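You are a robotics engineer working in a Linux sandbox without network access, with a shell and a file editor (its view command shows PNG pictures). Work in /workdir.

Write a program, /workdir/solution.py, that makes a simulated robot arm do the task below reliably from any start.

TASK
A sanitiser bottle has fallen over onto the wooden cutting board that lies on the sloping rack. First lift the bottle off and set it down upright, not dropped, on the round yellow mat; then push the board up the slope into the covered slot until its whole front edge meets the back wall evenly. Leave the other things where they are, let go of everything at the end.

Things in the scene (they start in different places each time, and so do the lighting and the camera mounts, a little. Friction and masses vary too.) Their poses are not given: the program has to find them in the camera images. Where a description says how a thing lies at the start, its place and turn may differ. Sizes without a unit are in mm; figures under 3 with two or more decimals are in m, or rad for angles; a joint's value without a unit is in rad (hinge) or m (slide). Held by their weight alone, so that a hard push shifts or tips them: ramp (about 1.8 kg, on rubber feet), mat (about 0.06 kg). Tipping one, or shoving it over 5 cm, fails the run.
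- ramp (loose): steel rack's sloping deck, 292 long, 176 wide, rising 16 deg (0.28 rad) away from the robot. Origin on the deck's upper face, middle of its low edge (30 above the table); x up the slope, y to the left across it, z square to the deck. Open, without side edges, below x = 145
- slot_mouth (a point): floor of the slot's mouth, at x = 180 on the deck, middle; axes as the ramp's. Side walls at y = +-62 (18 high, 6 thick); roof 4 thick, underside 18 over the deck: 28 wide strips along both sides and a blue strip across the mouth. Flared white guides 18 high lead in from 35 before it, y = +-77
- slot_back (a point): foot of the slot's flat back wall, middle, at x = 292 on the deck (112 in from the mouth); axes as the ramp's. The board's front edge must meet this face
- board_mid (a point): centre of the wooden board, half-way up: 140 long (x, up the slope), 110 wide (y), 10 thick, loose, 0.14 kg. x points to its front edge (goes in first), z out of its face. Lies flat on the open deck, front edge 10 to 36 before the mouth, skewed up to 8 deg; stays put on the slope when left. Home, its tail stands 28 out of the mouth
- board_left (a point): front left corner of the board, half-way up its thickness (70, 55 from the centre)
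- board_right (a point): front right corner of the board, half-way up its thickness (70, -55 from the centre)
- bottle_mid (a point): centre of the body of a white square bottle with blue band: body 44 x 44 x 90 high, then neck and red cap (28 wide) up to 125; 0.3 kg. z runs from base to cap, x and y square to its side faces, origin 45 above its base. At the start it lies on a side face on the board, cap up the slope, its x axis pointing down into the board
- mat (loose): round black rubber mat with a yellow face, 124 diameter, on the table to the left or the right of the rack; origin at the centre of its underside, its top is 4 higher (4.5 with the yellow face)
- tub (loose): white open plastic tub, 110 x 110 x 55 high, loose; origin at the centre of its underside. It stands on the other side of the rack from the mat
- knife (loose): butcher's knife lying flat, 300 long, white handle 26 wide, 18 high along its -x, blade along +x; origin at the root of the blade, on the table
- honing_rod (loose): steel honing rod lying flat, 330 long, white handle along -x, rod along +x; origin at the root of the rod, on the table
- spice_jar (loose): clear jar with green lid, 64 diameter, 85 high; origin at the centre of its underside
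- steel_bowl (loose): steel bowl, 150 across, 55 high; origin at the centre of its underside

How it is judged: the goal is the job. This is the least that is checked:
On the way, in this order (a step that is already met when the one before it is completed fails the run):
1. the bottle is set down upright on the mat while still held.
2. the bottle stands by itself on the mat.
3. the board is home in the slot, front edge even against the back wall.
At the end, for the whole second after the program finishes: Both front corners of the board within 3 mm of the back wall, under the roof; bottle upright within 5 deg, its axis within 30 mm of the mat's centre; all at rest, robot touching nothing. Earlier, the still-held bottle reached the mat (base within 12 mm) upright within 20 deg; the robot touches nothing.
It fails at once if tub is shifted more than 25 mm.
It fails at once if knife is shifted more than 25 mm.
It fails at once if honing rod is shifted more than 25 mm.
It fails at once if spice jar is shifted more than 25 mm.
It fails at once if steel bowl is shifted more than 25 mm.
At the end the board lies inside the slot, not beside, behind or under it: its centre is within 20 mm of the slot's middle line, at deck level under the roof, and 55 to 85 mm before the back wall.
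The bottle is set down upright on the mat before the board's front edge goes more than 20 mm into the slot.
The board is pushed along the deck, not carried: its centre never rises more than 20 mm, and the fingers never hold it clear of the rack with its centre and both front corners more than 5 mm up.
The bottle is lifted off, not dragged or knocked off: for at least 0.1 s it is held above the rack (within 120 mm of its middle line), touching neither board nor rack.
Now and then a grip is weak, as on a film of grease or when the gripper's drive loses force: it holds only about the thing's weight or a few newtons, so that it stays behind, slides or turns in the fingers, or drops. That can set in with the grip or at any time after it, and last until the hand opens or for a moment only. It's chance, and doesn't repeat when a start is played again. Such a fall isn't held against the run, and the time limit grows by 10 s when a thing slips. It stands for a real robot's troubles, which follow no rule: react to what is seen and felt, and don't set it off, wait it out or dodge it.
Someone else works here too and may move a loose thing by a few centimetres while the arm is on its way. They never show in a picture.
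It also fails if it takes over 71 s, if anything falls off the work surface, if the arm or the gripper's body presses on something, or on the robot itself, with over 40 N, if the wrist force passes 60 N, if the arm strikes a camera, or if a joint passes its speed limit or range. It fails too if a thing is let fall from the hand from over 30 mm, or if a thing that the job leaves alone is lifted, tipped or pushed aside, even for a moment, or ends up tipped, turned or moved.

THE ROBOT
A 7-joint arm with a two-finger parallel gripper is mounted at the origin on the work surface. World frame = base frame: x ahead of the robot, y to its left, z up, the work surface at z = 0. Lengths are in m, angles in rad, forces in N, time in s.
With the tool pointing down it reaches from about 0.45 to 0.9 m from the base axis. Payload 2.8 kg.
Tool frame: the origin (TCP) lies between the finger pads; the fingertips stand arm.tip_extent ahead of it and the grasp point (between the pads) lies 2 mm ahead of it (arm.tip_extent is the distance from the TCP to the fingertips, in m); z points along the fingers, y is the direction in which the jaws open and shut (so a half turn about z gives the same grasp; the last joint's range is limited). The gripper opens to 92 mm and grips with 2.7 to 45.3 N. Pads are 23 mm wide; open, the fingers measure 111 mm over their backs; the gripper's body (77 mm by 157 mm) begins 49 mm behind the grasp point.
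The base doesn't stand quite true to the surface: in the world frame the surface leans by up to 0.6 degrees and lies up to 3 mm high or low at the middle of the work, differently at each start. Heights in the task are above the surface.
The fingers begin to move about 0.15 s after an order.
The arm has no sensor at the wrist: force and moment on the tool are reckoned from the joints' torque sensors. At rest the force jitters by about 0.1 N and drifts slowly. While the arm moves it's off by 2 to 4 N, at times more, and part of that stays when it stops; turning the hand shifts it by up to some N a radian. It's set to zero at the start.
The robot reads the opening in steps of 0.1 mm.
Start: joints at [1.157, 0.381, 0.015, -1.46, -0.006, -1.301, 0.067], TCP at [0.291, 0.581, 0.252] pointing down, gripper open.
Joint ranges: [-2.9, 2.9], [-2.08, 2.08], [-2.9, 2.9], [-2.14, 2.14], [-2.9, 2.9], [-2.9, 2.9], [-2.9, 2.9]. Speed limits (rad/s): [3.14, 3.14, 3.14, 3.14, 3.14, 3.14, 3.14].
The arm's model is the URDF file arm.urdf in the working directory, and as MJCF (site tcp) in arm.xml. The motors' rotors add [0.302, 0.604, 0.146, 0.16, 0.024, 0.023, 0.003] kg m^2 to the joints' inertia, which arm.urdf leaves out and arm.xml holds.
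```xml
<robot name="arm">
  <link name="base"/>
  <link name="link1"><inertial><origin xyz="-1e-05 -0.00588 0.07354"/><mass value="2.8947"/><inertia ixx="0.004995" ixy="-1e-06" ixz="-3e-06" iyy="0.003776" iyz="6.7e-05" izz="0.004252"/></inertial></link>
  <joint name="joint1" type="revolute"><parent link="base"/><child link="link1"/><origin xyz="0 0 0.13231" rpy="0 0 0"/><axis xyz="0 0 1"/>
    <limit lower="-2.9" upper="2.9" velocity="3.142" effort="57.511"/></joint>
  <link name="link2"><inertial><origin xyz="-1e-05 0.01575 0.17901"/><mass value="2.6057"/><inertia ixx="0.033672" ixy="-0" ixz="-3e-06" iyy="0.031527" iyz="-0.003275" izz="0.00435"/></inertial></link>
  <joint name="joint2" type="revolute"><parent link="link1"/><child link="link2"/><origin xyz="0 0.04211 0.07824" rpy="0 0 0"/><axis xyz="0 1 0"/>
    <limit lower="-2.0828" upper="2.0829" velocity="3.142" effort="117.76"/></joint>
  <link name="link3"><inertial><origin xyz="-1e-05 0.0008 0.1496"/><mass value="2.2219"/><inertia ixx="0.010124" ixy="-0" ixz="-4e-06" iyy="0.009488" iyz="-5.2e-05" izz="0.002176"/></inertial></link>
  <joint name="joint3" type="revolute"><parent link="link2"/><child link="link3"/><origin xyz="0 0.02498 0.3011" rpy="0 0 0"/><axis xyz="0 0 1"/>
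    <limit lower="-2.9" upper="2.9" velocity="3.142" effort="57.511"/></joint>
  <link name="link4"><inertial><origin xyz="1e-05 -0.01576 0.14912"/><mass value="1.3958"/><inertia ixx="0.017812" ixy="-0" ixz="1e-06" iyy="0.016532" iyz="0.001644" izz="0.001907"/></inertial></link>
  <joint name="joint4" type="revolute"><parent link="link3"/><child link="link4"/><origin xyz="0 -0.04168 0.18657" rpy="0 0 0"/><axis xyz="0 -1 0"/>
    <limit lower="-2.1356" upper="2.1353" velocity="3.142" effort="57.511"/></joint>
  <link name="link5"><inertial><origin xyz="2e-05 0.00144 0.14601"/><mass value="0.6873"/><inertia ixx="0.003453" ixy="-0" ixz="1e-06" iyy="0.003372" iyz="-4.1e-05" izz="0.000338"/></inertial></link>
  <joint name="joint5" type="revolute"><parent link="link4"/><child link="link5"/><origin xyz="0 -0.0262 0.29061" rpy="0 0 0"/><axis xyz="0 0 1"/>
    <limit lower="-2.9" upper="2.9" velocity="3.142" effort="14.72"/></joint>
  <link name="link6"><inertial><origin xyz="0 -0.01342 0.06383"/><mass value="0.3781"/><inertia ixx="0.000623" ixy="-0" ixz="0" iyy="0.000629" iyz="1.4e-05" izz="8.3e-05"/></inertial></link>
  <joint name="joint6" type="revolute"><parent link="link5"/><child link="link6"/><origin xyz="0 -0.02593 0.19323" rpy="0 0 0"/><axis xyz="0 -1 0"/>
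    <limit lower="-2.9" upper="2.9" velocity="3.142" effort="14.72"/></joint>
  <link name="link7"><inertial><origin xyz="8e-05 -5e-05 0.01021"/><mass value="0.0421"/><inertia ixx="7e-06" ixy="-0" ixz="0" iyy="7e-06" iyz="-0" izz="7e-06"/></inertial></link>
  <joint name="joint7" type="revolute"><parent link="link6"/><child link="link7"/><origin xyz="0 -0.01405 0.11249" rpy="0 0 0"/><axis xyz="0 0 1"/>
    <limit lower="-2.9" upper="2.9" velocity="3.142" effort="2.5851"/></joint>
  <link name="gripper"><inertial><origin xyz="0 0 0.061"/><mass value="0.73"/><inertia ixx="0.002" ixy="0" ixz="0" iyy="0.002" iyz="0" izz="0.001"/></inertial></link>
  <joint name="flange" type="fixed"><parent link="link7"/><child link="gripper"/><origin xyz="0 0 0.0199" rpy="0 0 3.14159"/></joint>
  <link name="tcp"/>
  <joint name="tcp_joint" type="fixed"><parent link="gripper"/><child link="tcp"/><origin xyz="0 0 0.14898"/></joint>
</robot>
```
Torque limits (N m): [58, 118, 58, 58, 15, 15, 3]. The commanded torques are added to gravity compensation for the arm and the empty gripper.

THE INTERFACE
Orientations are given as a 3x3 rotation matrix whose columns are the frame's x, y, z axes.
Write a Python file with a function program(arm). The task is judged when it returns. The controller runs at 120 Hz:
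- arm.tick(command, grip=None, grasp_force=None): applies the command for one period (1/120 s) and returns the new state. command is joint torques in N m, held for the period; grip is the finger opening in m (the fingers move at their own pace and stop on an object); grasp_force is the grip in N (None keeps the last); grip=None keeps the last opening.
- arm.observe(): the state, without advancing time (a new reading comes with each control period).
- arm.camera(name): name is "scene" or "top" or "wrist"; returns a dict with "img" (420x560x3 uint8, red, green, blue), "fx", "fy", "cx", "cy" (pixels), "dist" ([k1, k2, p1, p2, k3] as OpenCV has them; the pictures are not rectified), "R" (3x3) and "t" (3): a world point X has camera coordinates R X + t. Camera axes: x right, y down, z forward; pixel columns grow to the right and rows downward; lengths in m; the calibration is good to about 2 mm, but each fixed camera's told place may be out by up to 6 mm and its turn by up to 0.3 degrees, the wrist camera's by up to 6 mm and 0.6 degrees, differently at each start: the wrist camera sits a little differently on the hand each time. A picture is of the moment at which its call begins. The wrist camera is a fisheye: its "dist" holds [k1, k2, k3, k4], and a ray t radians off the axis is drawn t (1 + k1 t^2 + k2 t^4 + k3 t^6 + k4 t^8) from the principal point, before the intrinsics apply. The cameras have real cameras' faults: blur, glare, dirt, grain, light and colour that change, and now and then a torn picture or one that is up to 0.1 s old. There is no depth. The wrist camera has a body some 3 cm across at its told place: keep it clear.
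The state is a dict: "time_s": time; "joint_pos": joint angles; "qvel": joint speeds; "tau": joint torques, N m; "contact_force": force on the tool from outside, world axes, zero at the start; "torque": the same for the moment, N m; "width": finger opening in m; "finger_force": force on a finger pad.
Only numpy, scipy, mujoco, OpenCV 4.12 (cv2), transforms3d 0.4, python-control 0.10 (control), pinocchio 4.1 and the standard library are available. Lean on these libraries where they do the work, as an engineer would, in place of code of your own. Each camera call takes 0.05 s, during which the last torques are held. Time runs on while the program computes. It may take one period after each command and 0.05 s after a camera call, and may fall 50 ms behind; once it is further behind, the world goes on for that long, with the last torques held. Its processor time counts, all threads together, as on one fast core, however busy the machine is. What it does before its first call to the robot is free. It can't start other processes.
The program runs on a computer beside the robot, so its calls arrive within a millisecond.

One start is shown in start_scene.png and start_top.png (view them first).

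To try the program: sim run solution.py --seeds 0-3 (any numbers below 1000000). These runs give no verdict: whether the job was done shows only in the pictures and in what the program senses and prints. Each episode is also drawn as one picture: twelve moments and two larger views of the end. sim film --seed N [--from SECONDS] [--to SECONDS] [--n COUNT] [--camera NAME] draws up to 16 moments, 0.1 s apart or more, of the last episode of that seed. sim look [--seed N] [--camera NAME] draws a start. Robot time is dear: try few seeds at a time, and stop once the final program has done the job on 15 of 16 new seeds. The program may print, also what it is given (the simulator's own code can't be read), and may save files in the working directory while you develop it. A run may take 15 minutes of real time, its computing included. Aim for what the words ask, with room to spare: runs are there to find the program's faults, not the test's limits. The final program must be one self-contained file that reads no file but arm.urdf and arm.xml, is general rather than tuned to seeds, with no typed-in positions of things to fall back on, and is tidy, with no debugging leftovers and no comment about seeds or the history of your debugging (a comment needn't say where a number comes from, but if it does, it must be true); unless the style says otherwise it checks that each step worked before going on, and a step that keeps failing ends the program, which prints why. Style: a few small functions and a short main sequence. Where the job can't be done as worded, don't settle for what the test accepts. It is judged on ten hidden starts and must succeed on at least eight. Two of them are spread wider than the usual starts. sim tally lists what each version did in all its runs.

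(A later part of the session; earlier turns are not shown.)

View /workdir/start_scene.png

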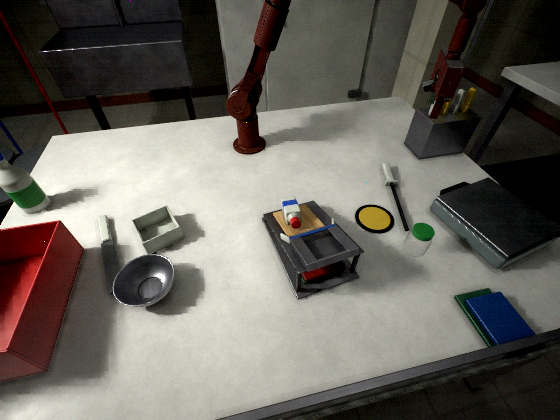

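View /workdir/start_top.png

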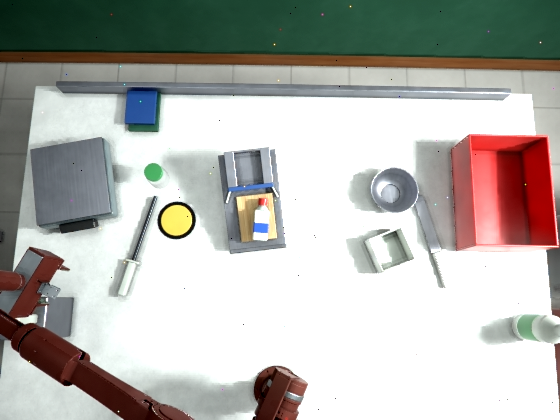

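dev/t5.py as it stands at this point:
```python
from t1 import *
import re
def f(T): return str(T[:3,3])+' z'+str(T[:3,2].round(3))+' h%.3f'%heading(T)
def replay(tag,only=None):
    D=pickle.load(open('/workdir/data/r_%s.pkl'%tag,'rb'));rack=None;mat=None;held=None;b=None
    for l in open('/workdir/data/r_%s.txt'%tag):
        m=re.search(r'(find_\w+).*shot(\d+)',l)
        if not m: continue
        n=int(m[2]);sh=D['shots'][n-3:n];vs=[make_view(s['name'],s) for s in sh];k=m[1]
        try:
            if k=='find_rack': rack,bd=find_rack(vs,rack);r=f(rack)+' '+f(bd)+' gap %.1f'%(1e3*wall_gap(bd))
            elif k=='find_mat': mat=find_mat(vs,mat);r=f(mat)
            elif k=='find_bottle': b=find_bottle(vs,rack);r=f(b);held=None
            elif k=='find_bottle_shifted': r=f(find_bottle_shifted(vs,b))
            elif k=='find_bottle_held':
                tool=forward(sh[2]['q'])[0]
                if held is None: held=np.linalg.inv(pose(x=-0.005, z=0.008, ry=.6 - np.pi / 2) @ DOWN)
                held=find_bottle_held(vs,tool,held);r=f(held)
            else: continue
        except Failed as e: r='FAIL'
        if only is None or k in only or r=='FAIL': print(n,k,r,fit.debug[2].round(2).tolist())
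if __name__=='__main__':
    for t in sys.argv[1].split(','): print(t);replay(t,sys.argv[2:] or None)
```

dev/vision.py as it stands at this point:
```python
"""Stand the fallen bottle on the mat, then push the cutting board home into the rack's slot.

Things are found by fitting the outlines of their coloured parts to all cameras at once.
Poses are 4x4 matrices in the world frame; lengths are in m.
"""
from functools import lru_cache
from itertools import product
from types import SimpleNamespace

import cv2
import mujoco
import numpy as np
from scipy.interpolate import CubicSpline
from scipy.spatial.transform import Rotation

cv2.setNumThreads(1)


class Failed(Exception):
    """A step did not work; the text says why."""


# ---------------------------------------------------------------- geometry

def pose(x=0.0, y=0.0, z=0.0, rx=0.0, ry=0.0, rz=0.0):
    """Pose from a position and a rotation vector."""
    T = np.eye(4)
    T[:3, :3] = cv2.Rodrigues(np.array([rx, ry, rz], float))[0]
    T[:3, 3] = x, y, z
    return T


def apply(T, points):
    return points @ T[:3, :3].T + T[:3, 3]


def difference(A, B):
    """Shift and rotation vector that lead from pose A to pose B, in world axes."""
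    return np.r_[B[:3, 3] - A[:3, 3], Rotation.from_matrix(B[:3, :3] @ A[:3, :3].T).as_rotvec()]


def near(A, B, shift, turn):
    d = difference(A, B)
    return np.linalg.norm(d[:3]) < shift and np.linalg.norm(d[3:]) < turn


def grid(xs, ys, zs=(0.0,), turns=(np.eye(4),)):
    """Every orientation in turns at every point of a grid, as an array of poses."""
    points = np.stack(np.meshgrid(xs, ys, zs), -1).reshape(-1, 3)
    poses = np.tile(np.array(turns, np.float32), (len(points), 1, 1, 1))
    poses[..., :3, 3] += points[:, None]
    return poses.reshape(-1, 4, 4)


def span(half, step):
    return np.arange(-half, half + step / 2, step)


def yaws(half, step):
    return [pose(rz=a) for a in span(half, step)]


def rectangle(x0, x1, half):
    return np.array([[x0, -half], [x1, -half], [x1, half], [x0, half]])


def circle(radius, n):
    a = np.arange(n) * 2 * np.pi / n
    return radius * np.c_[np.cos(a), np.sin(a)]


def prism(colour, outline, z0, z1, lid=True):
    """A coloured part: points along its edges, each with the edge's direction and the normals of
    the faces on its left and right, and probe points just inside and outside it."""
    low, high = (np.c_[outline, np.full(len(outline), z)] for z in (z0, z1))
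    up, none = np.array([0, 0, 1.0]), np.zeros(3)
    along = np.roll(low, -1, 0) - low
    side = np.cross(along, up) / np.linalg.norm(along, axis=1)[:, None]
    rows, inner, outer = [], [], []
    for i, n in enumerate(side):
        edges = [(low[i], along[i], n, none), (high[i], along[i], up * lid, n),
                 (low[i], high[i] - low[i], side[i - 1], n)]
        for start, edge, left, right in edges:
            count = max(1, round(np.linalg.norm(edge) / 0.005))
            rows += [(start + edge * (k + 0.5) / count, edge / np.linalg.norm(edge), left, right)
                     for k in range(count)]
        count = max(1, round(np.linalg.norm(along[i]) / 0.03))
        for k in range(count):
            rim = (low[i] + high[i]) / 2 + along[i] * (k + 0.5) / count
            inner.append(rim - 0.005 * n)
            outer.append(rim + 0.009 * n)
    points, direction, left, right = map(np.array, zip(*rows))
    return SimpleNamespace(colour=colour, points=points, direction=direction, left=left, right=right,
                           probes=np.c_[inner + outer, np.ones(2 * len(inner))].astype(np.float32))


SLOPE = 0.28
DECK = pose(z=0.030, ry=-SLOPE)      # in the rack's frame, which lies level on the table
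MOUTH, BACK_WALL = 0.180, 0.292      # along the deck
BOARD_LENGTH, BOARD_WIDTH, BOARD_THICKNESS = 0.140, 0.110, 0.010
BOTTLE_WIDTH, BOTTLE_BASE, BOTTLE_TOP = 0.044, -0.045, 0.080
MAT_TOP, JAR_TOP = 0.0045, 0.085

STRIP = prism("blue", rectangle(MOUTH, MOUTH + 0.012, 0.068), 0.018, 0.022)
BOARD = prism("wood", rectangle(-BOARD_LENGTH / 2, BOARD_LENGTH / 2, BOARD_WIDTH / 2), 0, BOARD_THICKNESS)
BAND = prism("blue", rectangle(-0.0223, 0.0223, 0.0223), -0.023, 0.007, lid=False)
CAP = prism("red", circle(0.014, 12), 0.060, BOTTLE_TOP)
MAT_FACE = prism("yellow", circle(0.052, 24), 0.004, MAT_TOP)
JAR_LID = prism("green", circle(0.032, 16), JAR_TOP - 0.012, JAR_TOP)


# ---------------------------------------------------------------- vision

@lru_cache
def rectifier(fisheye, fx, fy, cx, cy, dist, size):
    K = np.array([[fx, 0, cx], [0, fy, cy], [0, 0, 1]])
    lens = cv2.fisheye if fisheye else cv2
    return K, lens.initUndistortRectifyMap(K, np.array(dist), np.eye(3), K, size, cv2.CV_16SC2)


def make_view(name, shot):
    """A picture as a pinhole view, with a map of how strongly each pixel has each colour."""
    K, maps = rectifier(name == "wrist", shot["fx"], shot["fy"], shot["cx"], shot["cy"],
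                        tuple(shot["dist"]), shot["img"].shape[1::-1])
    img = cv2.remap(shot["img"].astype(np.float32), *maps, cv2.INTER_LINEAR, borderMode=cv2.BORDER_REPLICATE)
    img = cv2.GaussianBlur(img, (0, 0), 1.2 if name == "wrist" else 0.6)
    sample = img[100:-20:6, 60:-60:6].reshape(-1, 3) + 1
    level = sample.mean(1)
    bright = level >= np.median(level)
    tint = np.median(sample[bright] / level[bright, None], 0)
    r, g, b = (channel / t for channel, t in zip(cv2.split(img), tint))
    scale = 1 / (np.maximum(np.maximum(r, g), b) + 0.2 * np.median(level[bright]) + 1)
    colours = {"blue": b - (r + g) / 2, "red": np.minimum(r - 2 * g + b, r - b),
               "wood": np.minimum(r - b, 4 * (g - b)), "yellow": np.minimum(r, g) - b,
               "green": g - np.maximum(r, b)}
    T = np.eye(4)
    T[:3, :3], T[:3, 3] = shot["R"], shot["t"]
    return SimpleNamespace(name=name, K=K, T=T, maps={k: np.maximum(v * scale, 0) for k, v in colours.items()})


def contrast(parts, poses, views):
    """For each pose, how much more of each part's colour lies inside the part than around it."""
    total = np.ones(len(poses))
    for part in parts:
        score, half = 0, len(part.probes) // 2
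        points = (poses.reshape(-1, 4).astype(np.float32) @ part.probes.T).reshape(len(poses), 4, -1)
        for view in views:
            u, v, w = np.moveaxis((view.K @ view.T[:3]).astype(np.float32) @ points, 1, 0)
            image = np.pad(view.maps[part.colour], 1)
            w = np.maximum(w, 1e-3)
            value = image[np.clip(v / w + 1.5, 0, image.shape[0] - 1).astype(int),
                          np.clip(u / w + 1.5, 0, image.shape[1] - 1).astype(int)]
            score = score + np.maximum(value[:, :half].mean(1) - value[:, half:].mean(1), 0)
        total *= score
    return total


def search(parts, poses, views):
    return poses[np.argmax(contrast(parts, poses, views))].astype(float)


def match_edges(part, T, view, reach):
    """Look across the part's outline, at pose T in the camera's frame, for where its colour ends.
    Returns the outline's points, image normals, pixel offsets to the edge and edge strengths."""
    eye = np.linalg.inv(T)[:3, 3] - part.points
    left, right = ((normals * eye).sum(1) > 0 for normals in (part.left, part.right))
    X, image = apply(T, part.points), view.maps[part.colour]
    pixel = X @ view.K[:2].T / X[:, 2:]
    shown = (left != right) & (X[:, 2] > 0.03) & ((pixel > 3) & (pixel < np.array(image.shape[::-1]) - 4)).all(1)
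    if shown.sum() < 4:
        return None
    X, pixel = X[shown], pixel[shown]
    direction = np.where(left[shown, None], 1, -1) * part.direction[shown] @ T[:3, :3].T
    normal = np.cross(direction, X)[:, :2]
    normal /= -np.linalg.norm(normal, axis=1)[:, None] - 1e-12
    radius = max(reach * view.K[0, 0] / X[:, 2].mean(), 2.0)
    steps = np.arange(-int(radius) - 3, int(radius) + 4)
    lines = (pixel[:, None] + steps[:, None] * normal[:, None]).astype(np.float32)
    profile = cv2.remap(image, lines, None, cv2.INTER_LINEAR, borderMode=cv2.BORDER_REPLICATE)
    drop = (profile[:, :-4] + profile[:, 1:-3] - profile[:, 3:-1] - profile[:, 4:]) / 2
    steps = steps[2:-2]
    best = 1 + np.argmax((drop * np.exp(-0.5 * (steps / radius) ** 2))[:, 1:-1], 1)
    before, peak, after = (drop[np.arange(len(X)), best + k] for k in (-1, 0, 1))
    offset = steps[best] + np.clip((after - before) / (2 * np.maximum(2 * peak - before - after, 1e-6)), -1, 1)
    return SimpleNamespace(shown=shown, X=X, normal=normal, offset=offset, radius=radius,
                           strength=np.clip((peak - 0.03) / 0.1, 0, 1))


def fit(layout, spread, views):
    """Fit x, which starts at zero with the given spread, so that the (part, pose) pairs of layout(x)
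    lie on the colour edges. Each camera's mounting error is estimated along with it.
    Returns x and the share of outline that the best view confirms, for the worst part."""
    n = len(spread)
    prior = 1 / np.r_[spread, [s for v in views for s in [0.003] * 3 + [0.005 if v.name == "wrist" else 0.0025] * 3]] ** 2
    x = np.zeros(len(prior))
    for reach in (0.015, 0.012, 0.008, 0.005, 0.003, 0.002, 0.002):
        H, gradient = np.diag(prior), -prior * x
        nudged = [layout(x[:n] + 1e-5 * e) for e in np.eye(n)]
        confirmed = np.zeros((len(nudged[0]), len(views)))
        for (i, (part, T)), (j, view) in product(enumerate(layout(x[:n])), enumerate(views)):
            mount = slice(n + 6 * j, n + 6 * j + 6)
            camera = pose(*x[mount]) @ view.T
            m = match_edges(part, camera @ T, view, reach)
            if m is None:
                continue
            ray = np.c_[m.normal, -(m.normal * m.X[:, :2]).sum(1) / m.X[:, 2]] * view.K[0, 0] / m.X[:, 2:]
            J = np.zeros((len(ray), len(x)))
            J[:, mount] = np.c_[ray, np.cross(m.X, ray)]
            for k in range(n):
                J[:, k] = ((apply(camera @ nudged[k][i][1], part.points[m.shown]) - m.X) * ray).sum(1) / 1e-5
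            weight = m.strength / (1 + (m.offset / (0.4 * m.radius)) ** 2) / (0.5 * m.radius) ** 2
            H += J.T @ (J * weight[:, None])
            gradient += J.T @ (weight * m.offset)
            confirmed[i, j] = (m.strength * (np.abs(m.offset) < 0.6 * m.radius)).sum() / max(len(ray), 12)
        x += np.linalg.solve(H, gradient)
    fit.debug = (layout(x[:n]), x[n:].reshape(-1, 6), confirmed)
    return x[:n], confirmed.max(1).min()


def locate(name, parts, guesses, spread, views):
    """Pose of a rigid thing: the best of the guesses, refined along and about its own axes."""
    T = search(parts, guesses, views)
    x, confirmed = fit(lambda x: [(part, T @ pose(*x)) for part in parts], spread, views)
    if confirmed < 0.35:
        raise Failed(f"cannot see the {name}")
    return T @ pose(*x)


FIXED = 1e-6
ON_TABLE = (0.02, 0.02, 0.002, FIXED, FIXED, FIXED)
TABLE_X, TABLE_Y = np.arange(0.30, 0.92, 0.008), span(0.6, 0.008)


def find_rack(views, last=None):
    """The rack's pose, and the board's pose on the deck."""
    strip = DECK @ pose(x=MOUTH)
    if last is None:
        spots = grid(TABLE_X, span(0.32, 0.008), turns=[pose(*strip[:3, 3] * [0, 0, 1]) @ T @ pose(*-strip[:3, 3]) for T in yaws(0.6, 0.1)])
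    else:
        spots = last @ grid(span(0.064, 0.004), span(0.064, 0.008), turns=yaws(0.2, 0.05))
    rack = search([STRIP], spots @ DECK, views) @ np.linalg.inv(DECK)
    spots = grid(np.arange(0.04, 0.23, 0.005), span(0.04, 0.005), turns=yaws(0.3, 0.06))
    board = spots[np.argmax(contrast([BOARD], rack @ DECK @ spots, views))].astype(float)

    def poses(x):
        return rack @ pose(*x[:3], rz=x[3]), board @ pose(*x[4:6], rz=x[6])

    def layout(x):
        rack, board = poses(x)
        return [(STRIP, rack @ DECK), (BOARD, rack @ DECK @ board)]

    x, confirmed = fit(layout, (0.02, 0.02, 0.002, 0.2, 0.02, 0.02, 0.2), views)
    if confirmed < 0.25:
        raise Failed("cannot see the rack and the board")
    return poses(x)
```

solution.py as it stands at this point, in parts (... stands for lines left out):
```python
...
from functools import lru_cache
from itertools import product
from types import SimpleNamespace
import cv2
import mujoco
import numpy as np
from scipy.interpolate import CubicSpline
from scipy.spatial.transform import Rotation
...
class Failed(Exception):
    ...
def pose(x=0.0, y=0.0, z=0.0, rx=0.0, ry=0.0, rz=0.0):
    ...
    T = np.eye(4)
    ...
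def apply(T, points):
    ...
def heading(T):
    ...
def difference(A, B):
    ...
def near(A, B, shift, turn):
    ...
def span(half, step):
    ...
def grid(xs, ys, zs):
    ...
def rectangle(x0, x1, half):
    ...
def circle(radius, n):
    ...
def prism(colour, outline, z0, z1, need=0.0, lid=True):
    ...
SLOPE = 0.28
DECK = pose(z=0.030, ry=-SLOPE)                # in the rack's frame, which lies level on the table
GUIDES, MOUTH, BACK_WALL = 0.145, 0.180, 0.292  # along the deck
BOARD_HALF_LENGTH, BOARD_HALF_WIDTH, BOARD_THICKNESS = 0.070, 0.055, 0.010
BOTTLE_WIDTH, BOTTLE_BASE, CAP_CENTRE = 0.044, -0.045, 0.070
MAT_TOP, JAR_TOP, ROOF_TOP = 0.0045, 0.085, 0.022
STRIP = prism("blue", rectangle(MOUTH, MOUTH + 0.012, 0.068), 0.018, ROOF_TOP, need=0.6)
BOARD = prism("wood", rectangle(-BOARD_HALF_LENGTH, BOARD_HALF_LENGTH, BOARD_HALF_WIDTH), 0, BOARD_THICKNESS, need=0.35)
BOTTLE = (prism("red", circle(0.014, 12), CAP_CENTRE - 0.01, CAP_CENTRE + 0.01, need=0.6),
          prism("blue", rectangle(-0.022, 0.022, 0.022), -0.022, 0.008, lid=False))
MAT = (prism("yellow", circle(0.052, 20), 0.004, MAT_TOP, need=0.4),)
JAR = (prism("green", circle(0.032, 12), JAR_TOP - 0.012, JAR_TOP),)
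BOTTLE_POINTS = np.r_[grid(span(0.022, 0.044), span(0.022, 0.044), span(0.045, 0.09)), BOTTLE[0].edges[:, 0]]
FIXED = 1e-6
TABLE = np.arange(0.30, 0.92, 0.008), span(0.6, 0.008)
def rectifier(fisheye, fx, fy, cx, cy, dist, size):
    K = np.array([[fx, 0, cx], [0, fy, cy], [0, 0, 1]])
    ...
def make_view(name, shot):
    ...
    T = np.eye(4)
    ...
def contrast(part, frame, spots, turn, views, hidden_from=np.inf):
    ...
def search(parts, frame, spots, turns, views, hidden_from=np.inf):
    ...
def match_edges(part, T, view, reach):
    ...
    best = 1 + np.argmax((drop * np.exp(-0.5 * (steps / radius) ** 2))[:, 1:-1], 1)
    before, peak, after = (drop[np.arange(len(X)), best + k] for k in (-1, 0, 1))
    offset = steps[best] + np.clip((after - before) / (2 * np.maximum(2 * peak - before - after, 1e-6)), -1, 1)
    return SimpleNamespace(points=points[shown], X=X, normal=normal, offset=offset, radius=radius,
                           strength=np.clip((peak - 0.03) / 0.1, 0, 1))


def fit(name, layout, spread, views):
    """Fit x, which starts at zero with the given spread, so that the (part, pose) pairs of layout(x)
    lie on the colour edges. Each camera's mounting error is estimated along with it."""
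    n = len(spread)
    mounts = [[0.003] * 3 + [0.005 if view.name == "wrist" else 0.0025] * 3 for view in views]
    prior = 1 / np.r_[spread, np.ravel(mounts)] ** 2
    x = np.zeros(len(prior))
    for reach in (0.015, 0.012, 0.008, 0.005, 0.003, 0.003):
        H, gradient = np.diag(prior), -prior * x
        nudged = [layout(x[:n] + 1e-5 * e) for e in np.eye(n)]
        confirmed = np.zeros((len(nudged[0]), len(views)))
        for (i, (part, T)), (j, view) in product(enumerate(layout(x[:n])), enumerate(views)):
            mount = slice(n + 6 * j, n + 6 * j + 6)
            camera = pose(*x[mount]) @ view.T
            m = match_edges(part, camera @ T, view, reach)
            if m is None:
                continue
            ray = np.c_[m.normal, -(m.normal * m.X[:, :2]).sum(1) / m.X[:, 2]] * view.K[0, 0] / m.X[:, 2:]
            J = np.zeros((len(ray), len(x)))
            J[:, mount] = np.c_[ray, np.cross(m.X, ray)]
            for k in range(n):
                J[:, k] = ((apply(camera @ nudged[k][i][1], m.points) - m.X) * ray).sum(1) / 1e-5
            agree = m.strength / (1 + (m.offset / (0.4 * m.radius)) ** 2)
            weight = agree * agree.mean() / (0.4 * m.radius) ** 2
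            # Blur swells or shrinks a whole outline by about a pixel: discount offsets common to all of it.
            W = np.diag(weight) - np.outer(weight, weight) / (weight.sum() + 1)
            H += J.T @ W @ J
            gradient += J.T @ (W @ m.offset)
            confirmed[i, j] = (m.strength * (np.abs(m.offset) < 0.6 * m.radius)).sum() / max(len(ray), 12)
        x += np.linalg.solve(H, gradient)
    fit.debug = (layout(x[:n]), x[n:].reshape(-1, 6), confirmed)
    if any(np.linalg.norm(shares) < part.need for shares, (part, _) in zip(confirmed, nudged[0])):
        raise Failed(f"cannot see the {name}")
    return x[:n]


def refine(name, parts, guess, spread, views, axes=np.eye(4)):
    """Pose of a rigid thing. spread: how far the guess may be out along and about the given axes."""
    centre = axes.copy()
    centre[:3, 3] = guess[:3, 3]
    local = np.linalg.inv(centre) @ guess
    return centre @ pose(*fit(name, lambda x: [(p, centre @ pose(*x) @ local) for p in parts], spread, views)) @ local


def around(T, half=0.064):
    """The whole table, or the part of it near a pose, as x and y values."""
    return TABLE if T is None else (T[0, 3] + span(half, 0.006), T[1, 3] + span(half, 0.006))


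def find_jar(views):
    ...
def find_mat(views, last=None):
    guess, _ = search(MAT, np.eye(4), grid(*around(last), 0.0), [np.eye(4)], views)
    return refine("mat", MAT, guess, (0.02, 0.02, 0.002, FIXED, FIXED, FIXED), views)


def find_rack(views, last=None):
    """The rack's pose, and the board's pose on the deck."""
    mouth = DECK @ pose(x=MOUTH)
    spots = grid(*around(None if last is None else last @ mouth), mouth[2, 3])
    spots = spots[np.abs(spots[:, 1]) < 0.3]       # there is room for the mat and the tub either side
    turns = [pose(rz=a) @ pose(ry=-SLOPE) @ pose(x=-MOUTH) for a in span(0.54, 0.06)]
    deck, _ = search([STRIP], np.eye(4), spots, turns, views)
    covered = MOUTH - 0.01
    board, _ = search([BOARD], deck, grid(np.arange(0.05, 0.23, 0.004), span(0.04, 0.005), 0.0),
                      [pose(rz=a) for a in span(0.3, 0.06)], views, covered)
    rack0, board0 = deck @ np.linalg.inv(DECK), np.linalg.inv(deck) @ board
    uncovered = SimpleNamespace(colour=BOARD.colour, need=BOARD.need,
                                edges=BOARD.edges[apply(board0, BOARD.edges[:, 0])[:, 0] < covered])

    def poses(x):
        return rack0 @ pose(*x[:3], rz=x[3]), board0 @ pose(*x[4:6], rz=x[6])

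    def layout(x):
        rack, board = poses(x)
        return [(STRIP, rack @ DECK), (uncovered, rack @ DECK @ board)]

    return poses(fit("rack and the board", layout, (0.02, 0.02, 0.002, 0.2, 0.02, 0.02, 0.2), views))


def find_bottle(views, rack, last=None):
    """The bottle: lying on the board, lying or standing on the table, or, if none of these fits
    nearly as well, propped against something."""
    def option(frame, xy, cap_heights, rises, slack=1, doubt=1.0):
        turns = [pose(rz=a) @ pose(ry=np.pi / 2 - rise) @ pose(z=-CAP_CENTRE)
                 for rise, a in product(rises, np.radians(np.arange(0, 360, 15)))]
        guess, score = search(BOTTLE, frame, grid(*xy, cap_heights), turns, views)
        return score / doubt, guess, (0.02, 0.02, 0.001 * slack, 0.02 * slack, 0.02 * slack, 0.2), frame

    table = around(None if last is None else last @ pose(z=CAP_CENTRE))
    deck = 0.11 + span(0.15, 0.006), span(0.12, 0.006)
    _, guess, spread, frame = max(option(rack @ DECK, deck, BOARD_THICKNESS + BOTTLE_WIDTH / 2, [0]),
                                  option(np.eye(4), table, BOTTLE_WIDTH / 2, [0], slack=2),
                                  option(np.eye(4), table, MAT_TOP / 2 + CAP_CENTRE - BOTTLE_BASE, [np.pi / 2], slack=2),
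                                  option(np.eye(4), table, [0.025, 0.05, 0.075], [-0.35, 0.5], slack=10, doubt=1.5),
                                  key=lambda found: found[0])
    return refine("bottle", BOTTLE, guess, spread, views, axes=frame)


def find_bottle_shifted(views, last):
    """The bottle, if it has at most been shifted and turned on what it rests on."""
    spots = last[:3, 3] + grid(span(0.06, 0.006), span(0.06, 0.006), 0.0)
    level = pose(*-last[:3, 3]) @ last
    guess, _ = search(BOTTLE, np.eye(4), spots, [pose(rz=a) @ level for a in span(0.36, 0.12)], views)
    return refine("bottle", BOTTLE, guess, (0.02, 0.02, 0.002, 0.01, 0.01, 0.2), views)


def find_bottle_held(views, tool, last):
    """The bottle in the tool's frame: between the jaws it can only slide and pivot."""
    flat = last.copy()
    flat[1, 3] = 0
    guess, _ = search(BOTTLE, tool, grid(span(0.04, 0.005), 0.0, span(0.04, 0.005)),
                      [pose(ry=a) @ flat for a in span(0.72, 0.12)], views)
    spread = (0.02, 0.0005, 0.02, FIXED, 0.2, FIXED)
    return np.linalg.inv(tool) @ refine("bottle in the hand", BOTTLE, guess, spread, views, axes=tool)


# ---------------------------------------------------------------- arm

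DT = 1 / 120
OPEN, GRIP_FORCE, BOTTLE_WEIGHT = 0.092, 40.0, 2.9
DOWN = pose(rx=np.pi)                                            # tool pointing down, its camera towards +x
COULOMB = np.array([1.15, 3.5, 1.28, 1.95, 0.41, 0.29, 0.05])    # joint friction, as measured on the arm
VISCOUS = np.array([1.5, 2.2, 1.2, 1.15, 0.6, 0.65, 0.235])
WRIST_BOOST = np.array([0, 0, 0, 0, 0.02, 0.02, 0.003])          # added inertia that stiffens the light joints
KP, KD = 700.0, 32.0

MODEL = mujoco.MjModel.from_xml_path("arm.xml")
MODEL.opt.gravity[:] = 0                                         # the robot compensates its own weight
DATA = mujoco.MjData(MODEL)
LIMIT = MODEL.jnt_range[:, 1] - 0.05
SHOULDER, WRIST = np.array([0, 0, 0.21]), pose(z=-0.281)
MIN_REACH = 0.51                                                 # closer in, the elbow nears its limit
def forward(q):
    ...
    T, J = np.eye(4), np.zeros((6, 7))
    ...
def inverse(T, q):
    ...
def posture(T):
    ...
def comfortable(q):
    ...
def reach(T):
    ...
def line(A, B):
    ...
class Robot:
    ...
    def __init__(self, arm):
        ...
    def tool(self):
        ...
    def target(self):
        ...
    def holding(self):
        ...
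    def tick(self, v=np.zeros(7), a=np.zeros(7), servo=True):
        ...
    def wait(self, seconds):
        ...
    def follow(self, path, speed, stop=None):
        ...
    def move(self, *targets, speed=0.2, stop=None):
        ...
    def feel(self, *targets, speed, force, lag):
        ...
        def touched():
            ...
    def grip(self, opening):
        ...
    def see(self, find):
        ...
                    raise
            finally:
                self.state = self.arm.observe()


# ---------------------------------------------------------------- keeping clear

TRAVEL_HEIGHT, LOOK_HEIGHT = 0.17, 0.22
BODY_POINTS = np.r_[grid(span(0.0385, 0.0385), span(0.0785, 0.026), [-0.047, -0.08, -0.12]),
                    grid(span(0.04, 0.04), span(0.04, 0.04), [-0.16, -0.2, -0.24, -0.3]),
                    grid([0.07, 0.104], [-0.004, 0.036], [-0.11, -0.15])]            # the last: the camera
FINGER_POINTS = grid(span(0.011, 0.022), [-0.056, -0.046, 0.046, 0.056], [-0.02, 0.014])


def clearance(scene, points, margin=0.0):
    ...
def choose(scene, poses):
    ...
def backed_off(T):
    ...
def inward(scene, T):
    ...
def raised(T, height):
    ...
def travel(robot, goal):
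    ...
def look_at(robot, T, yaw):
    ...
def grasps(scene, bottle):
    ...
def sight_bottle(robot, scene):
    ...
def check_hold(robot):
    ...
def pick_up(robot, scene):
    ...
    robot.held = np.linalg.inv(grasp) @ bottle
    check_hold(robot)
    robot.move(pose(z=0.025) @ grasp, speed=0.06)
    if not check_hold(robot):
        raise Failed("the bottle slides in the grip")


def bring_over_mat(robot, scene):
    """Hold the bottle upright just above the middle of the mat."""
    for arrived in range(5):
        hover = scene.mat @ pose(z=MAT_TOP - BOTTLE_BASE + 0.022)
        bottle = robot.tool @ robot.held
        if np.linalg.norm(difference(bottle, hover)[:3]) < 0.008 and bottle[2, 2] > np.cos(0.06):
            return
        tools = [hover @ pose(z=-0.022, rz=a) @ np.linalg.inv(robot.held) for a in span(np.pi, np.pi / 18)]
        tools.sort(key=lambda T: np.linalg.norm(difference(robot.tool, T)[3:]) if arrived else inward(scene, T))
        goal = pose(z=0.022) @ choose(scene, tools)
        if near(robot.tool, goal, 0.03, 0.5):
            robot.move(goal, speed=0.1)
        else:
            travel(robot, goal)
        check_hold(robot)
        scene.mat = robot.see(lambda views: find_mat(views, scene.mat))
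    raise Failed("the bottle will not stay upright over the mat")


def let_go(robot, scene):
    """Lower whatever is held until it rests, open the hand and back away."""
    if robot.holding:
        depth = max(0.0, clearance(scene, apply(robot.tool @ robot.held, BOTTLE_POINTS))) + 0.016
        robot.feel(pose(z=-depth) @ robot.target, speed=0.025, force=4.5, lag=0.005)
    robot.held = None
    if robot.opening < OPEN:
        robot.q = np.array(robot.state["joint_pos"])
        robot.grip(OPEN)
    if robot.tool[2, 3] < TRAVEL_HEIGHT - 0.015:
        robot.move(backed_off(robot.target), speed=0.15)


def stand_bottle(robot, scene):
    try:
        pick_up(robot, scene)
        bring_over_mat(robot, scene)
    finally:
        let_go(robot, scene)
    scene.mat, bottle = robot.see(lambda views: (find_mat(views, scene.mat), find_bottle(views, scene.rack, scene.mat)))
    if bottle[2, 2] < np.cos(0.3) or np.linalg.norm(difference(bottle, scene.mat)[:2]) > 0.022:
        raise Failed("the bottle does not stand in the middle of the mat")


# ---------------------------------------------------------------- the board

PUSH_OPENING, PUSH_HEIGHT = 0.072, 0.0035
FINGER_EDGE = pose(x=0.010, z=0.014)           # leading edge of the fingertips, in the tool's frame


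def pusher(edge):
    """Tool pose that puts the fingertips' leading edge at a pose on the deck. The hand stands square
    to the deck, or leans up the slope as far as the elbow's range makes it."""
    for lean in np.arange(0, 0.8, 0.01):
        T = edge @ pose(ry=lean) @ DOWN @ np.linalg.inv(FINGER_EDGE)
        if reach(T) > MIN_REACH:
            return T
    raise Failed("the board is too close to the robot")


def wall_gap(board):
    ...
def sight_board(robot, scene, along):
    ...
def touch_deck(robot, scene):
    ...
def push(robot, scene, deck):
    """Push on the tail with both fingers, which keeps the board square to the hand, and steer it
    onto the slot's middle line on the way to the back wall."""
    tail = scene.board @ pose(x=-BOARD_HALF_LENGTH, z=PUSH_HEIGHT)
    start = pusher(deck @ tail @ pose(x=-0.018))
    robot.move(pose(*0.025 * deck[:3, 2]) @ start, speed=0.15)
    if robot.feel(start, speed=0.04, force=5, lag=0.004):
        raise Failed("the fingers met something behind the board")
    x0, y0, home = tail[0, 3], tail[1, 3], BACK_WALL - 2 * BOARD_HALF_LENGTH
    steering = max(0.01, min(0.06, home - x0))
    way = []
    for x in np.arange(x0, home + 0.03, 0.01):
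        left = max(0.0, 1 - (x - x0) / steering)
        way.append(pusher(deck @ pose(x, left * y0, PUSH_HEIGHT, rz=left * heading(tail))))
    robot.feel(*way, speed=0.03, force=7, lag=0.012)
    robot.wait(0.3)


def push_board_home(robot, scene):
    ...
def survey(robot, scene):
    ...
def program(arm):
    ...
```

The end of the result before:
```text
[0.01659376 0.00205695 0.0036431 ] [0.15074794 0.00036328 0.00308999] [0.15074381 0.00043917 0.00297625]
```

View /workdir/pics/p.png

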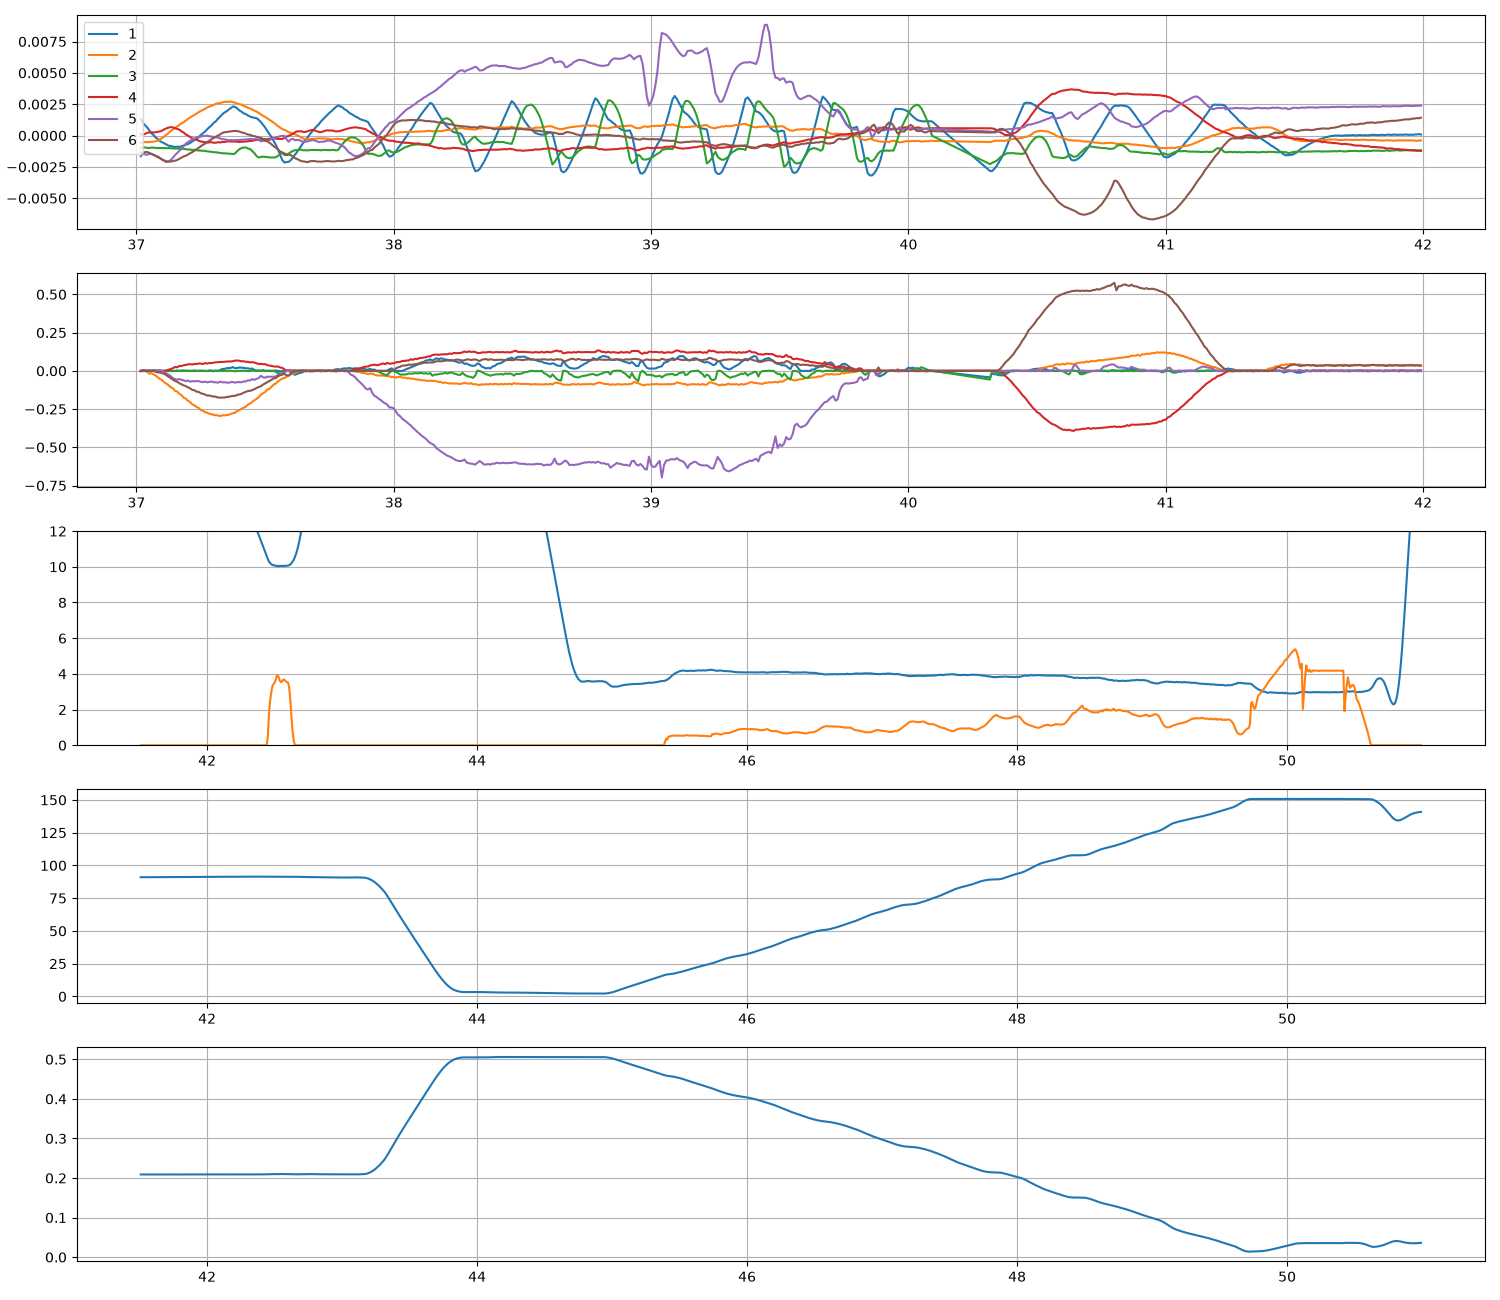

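```bash
cd /workdir; python - <<'E'
s=open('solution.py').read()
def rep(a,b):
    global s
    assert a in s,a
    s=s.replace(a,b)
rep('''            agree = m.strength / (1 + (m.offset / (0.4 * m.radius)) ** 2)
            weight = agree * agree.mean() / (0.4 * m.radius) ** 2
            # Blur swells or shrinks a whole outline by about a pixel: discount offsets common to all of it.
''','''            # Blur swells or shrinks a whole outline by about a pixel: an offset common to all of it is no misfit.
            misfit = np.abs(m.offset - np.clip(np.median(m.offset), -1, 1)) / m.radius
            agree = m.strength / (1 + (misfit / 0.4) ** 2)
            weight = agree * agree.mean() / (0.4 * m.radius) ** 2
''')
rep("(m.strength * (np.abs(m.offset) < 0.6 * m.radius))","(m.strength * (misfit < 0.5))")
rep('''def fit(name, layout, spread, views):''','''def fit(layout, spread, views):''')
rep('''Each camera's mounting error is estimated along with it."""''','''Each camera's mounting error is estimated along with it.
    Returns x and the evidence for it, which is zero if too little of a part was seen."""''')
a=s.index("    if any(np.linalg.norm(shares)");b=s.index("def around(")
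s=s[:a]+'''    seen = np.linalg.norm(confirmed, axis=1)
    return x[:n], seen.sum() * all(share >= part.need for share, (part, _) in zip(seen, nudged[0]))


def refine(name, parts, guesses, spread, views, axes=np.eye(4)):
    """Pose of a rigid thing, from the first guess unless another ends up clearly better.
    spread: how far a guess may be out along and about the given axes."""
    best, to_beat = None, 0
    for guess in guesses:
        centre = pose(*(guess - axes)[:3, 3]) @ axes
        local = np.linalg.inv(centre) @ guess
        x, evidence = fit(lambda x: [(part, centre @ pose(*x) @ local) for part in parts], spread, views)
        if evidence > to_beat:
            best, to_beat = centre @ pose(*x) @ local, evidence * 1.15
    if best is None:
        raise Failed(f"cannot see the {name}")
    return best


'''+s[b:]
rep('MAT, guess,','MAT, [guess],')
s=s.replace('"bottle", BOTTLE, guess,','"bottle", BOTTLE, [guess],')
rep('''    return poses(fit("rack and the board", layout, (0.02, 0.02, 0.002, 0.2, 0.02, 0.02, 0.2), views))
''','''    x, evidence = fit(layout, (0.02, 0.02, 0.002, 0.2, 0.02, 0.02, 0.2), views)
    if not evidence:
        raise Failed("cannot see the rack and the board")
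    return poses(x)
''')
a=s.index("    flat = last.copy()");b=s.index("# ---------------------------------------------------------------- arm")
s=s[:a]+'''    spots, turn = grid(span(0.06, 0.005), 0.0, span(0.06, 0.005)), pose(*-last[:3, 3]) @ last
    guesses = [search(BOTTLE, tool, spots, [pose(ry=a + b) @ turn for b in span(0.12, 0.12)], views)[0]
               for a in (0, -0.36, 0.36)]
    spread = (0.02, 0.0005, 0.02, FIXED, 0.2, FIXED)
    return np.linalg.inv(tool) @ refine("bottle in the hand", BOTTLE, [tool @ last] + guesses, spread, views, axes=tool)


'''+s[b:]
rep("KP, KD = 700.0, 32.0","KP, KD = np.array([300, 700, 300, 700, 700, 700, 700]), 32.0     # joints 1 and 3 rattle in their play if stiffer")
rep("FINGER_EDGE = pose(x=0.010, z=0.014) ","FINGER_EDGE = pose(x=0.0115, z=0.014)")
rep('''    for lean in np.arange(0, 0.8, 0.01):
        T = edge @ pose(ry=lean) @ DOWN @ np.linalg.inv(FINGER_EDGE)
        if reach(T) > MIN_REACH:
            return T
    raise Failed("the board is too close to the robot")
''','''    def leaning(lean):
        return edge @ pose(ry=lean) @ DOWN @ np.linalg.inv(FINGER_EDGE)

    leans = np.linspace(0, 0.8, 9)
    return leaning(np.interp(MIN_REACH, [reach(leaning(lean)) for lean in leans], leans))
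''')
rep("PUSH_OPENING, PUSH_HEIGHT = 0.072, 0.0035","PUSH_OPENING, PUSH_HEIGHT = 0.072, 0.003\nPUSH_CLIMB = 0.018                             # the fingers creep up the tail, so as not to press it onto the deck")
rep("left * y0, PUSH_HEIGHT,","left * y0, PUSH_HEIGHT + PUSH_CLIMB * (x - x0),")
rep("force=7, lag=0.012","force=7, lag=0.010")
a=s.index("def bring_over_mat");b=s.index("def let_go")
s=s[:a]+'''def bring_over_mat(robot, scene):
    """Hold the bottle upright just above the middle of the mat, following the mat if it is moved
    and the bottle if it shifts in the grip."""
    for arrived in range(4):
        stand = scene.mat @ pose(z=MAT_TOP - BOTTLE_BASE)
        tools = [stand @ pose(rz=a) @ np.linalg.inv(robot.held) for a in span(np.pi, np.pi / 18)]
        tools.sort(key=lambda T: np.linalg.norm(difference(robot.tool, T)[3:]) if arrived else inward(scene, T))
        goal = pose(z=HOVER) @ choose(scene, tools)
        if near(robot.tool, goal, 0.06, 0.5):
            robot.move(goal, speed=0.1)
        else:
            travel(robot, goal)
        slack = 1 if check_hold(robot) else 2          # a grip that slips is not asked for fine corrections
        scene.mat = robot.see(lambda views: find_mat(views, scene.mat))
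        if upright_at(robot.tool @ robot.held, scene.mat, 0.008 * slack, 0.08 * slack):
            return
    raise Failed("the bottle will not stay upright over the mat")


def upright_at(bottle, mat, shift, tilt):
    return bottle[2, 2] > np.cos(tilt) and np.linalg.norm((bottle - mat)[:2, 3]) < shift


'''+s[b:]
rep("    if bottle[2, 2] < np.cos(0.3) or np.linalg.norm(difference(bottle, scene.mat)[:2]) > 0.022:","    if not upright_at(bottle, scene.mat, 0.02, 0.2):")
rep("TRAVEL_HEIGHT, LOOK_HEIGHT = 0.17, 0.22","TRAVEL_HEIGHT, LOOK_HEIGHT, HOVER = 0.17, 0.22, 0.022")
open('solution.py','w').write(s)
E
python dev/t5.py 45406,27667 find_bottle_held find_rack; python dev/kin.py
```

```text
45406
3 find_rack [ 0.4363 -0.0098 -0.    ] z[ 0. -0.  1.] h0.134 [ 0.0911 -0.0005 -0.    ] z[ 0. -0.  1.] h-0.020 gap 132.0 [[1.0, 1.0, 0.0], [0.95, 0.35, 0.0]]
12 find_rack [ 0.436  -0.0096  0.0003] z[ 0. -0.  1.] h0.133 [ 0.0905  0.0013 -0.    ] z[ 0. -0.  1.] h-0.015 gap 132.3 [[0.3, 1.0, 1.0], [0.38, 0.54, 0.88]]
21 find_bottle_held [-0.0031  0.      0.0101] z[ 0.829 -0.    -0.56 ] h-0.000 [[0.1, 1.0, 0.89], [0.6, 0.0, 0.0]]
24 find_bottle_held [0.0059 0.0001 0.0338] z[ 0.813 -0.    -0.582] h-0.000 [[0.0, 1.0, 0.99], [0.37, 0.62, 0.69]]
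30 find_rack [ 0.436  -0.0097  0.0001] z[ 0. -0.  1.] h0.133 [ 0.0904  0.0013 -0.    ] z[ 0. -0.  1.] h-0.015 gap 132.4 [[0.3, 1.0, 1.0], [0.39, 0.5, 0.89]]
39 find_bottle_held [-0.0033  0.      0.0101] z[ 0.829 -0.    -0.559] h-0.000 [[0.1, 1.0, 0.94], [0.6, 0.0, 0.0]]
42 find_bottle_held [-0.0036  0.0001  0.0105] z[ 0.834 -0.    -0.552] h-0.000 [[0.08, 1.0, 0.9], [0.6, 0.01, 0.0]]
48 find_rack [ 0.4359 -0.0095  0.0002] z[ 0. -0.  1.] h0.133 [ 0.0905  0.0014 -0.    ] z[ 0. -0.  1.] h-0.015 gap 132.4 [[0.39, 1.0, 1.0], [0.41, 0.42, 0.88]]
57 find_bottle_held [-0.0033  0.      0.0102] z[ 0.83  -0.    -0.558] h-0.000 [[0.11, 1.0, 0.94], [0.74, 0.0, 0.0]]
60 find_bottle_held [-0.0035  0.0001  0.0104] z[ 0.834 -0.    -0.552] h-0.000 [[0.1, 1.0, 0.87], [0.7, 0.0, 0.0]]
63 find_bottle_held [-0.0056  0.      0.012 ] z[ 0.841 -0.    -0.541] h-0.000 [[1.0, 1.0, 0.9], [0.07, 0.14, 0.0]]
69 find_bottle_held [-0.0046  0.      0.0124] z[ 0.836 -0.    -0.549] h-0.000 [[1.0, 1.0, 0.9], [0.02, 0.17, 0.0]]
78 find_rack [ 0.4355 -0.0086  0.0008] z[ 0. -0.  1.] h0.132 [ 0.0908  0.0016 -0.    ] z[ 0. -0.  1.] h-0.014 gap 132.0 [[0.05, 1.0, 0.98], [0.44, 0.74, 1.0]]
81 find_rack [ 0.4368 -0.009   0.001 ] z[ 0. -0.  1.] h0.133 [ 0.2228  0.0021 -0.    ] z[ 0. -0.  1.] h0.001 gap -0.8 [[0.52, 1.0, 0.95], [0.64, 0.81, 1.0]]
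27667
3 find_rack [0.449  0.0123 0.001 ] z[ 0. -0.  1.] h-0.167 [ 0.0901  0.0029 -0.    ] z[-0. -0.  1.] h-0.110 gap 138.3 [[0.97, 1.0, 0.0], [0.89, 0.36, 0.0]]
12 find_rack [0.4451 0.0101 0.0003] z[ 0. -0.  1.] h-0.165 [ 0.0896  0.0037 -0.    ] z[-0.  0.  1.] h-0.114 gap 139.1 [[0.07, 1.0, 1.0], [0.36, 0.35, 0.88]]
21 find_bottle_held [-0.0056 -0.      0.0111] z[ 0.835 -0.    -0.55 ] h-0.000 [[0.28, 1.0, 0.7], [0.24, 0.09, 0.0]]
24 find_bottle_held [-0.0056 -0.      0.0108] z[ 0.836 -0.    -0.548] h-0.000 [[0.15, 1.0, 0.91], [0.2, 0.0, 0.0]]
27 find_bottle_held [-0.0029 -0.      0.0085] z[ 0.83  -0.    -0.558] h0.000 [[1.0, 0.63, 0.23], [0.16, 0.19, 0.0]]
33 find_bottle_held [-0.0024 -0.      0.0083] z[ 0.824 -0.    -0.566] h0.000 [[1.0, 0.72, 0.69], [0.05, 0.04, 0.0]]
36 find_bottle_held [-0.0023 -0.      0.0088] z[ 0.826 -0.    -0.564] h-0.000 [[0.85, 0.6, 0.62], [0.04, 0.1, 0.0]]
39 find_bottle_held [-0.0023 -0.      0.0087] z[ 0.824 -0.    -0.566] h-0.000 [[0.8, 0.6, 0.6], [0.04, 0.1, 0.0]]
51 find_rack [0.4469 0.0115 0.0012] z[ 0. -0.  1.] h-0.167 [ 0.0896  0.0037 -0.    ] z[-0.  0.  1.] h-0.113 gap 139.1 [[0.79, 1.0, 0.69], [0.64, 0.25, 0.66]]
60 find_rack [0.4506 0.0117 0.0006] z[ 0. -0.  1.] h-0.164 [ 0.0901  0.0033 -0.    ] z[-0. -0.  1.] h-0.128 gap 139.5 [[0.98, 1.0, 0.0], [0.95, 0.45, 0.3]]
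```

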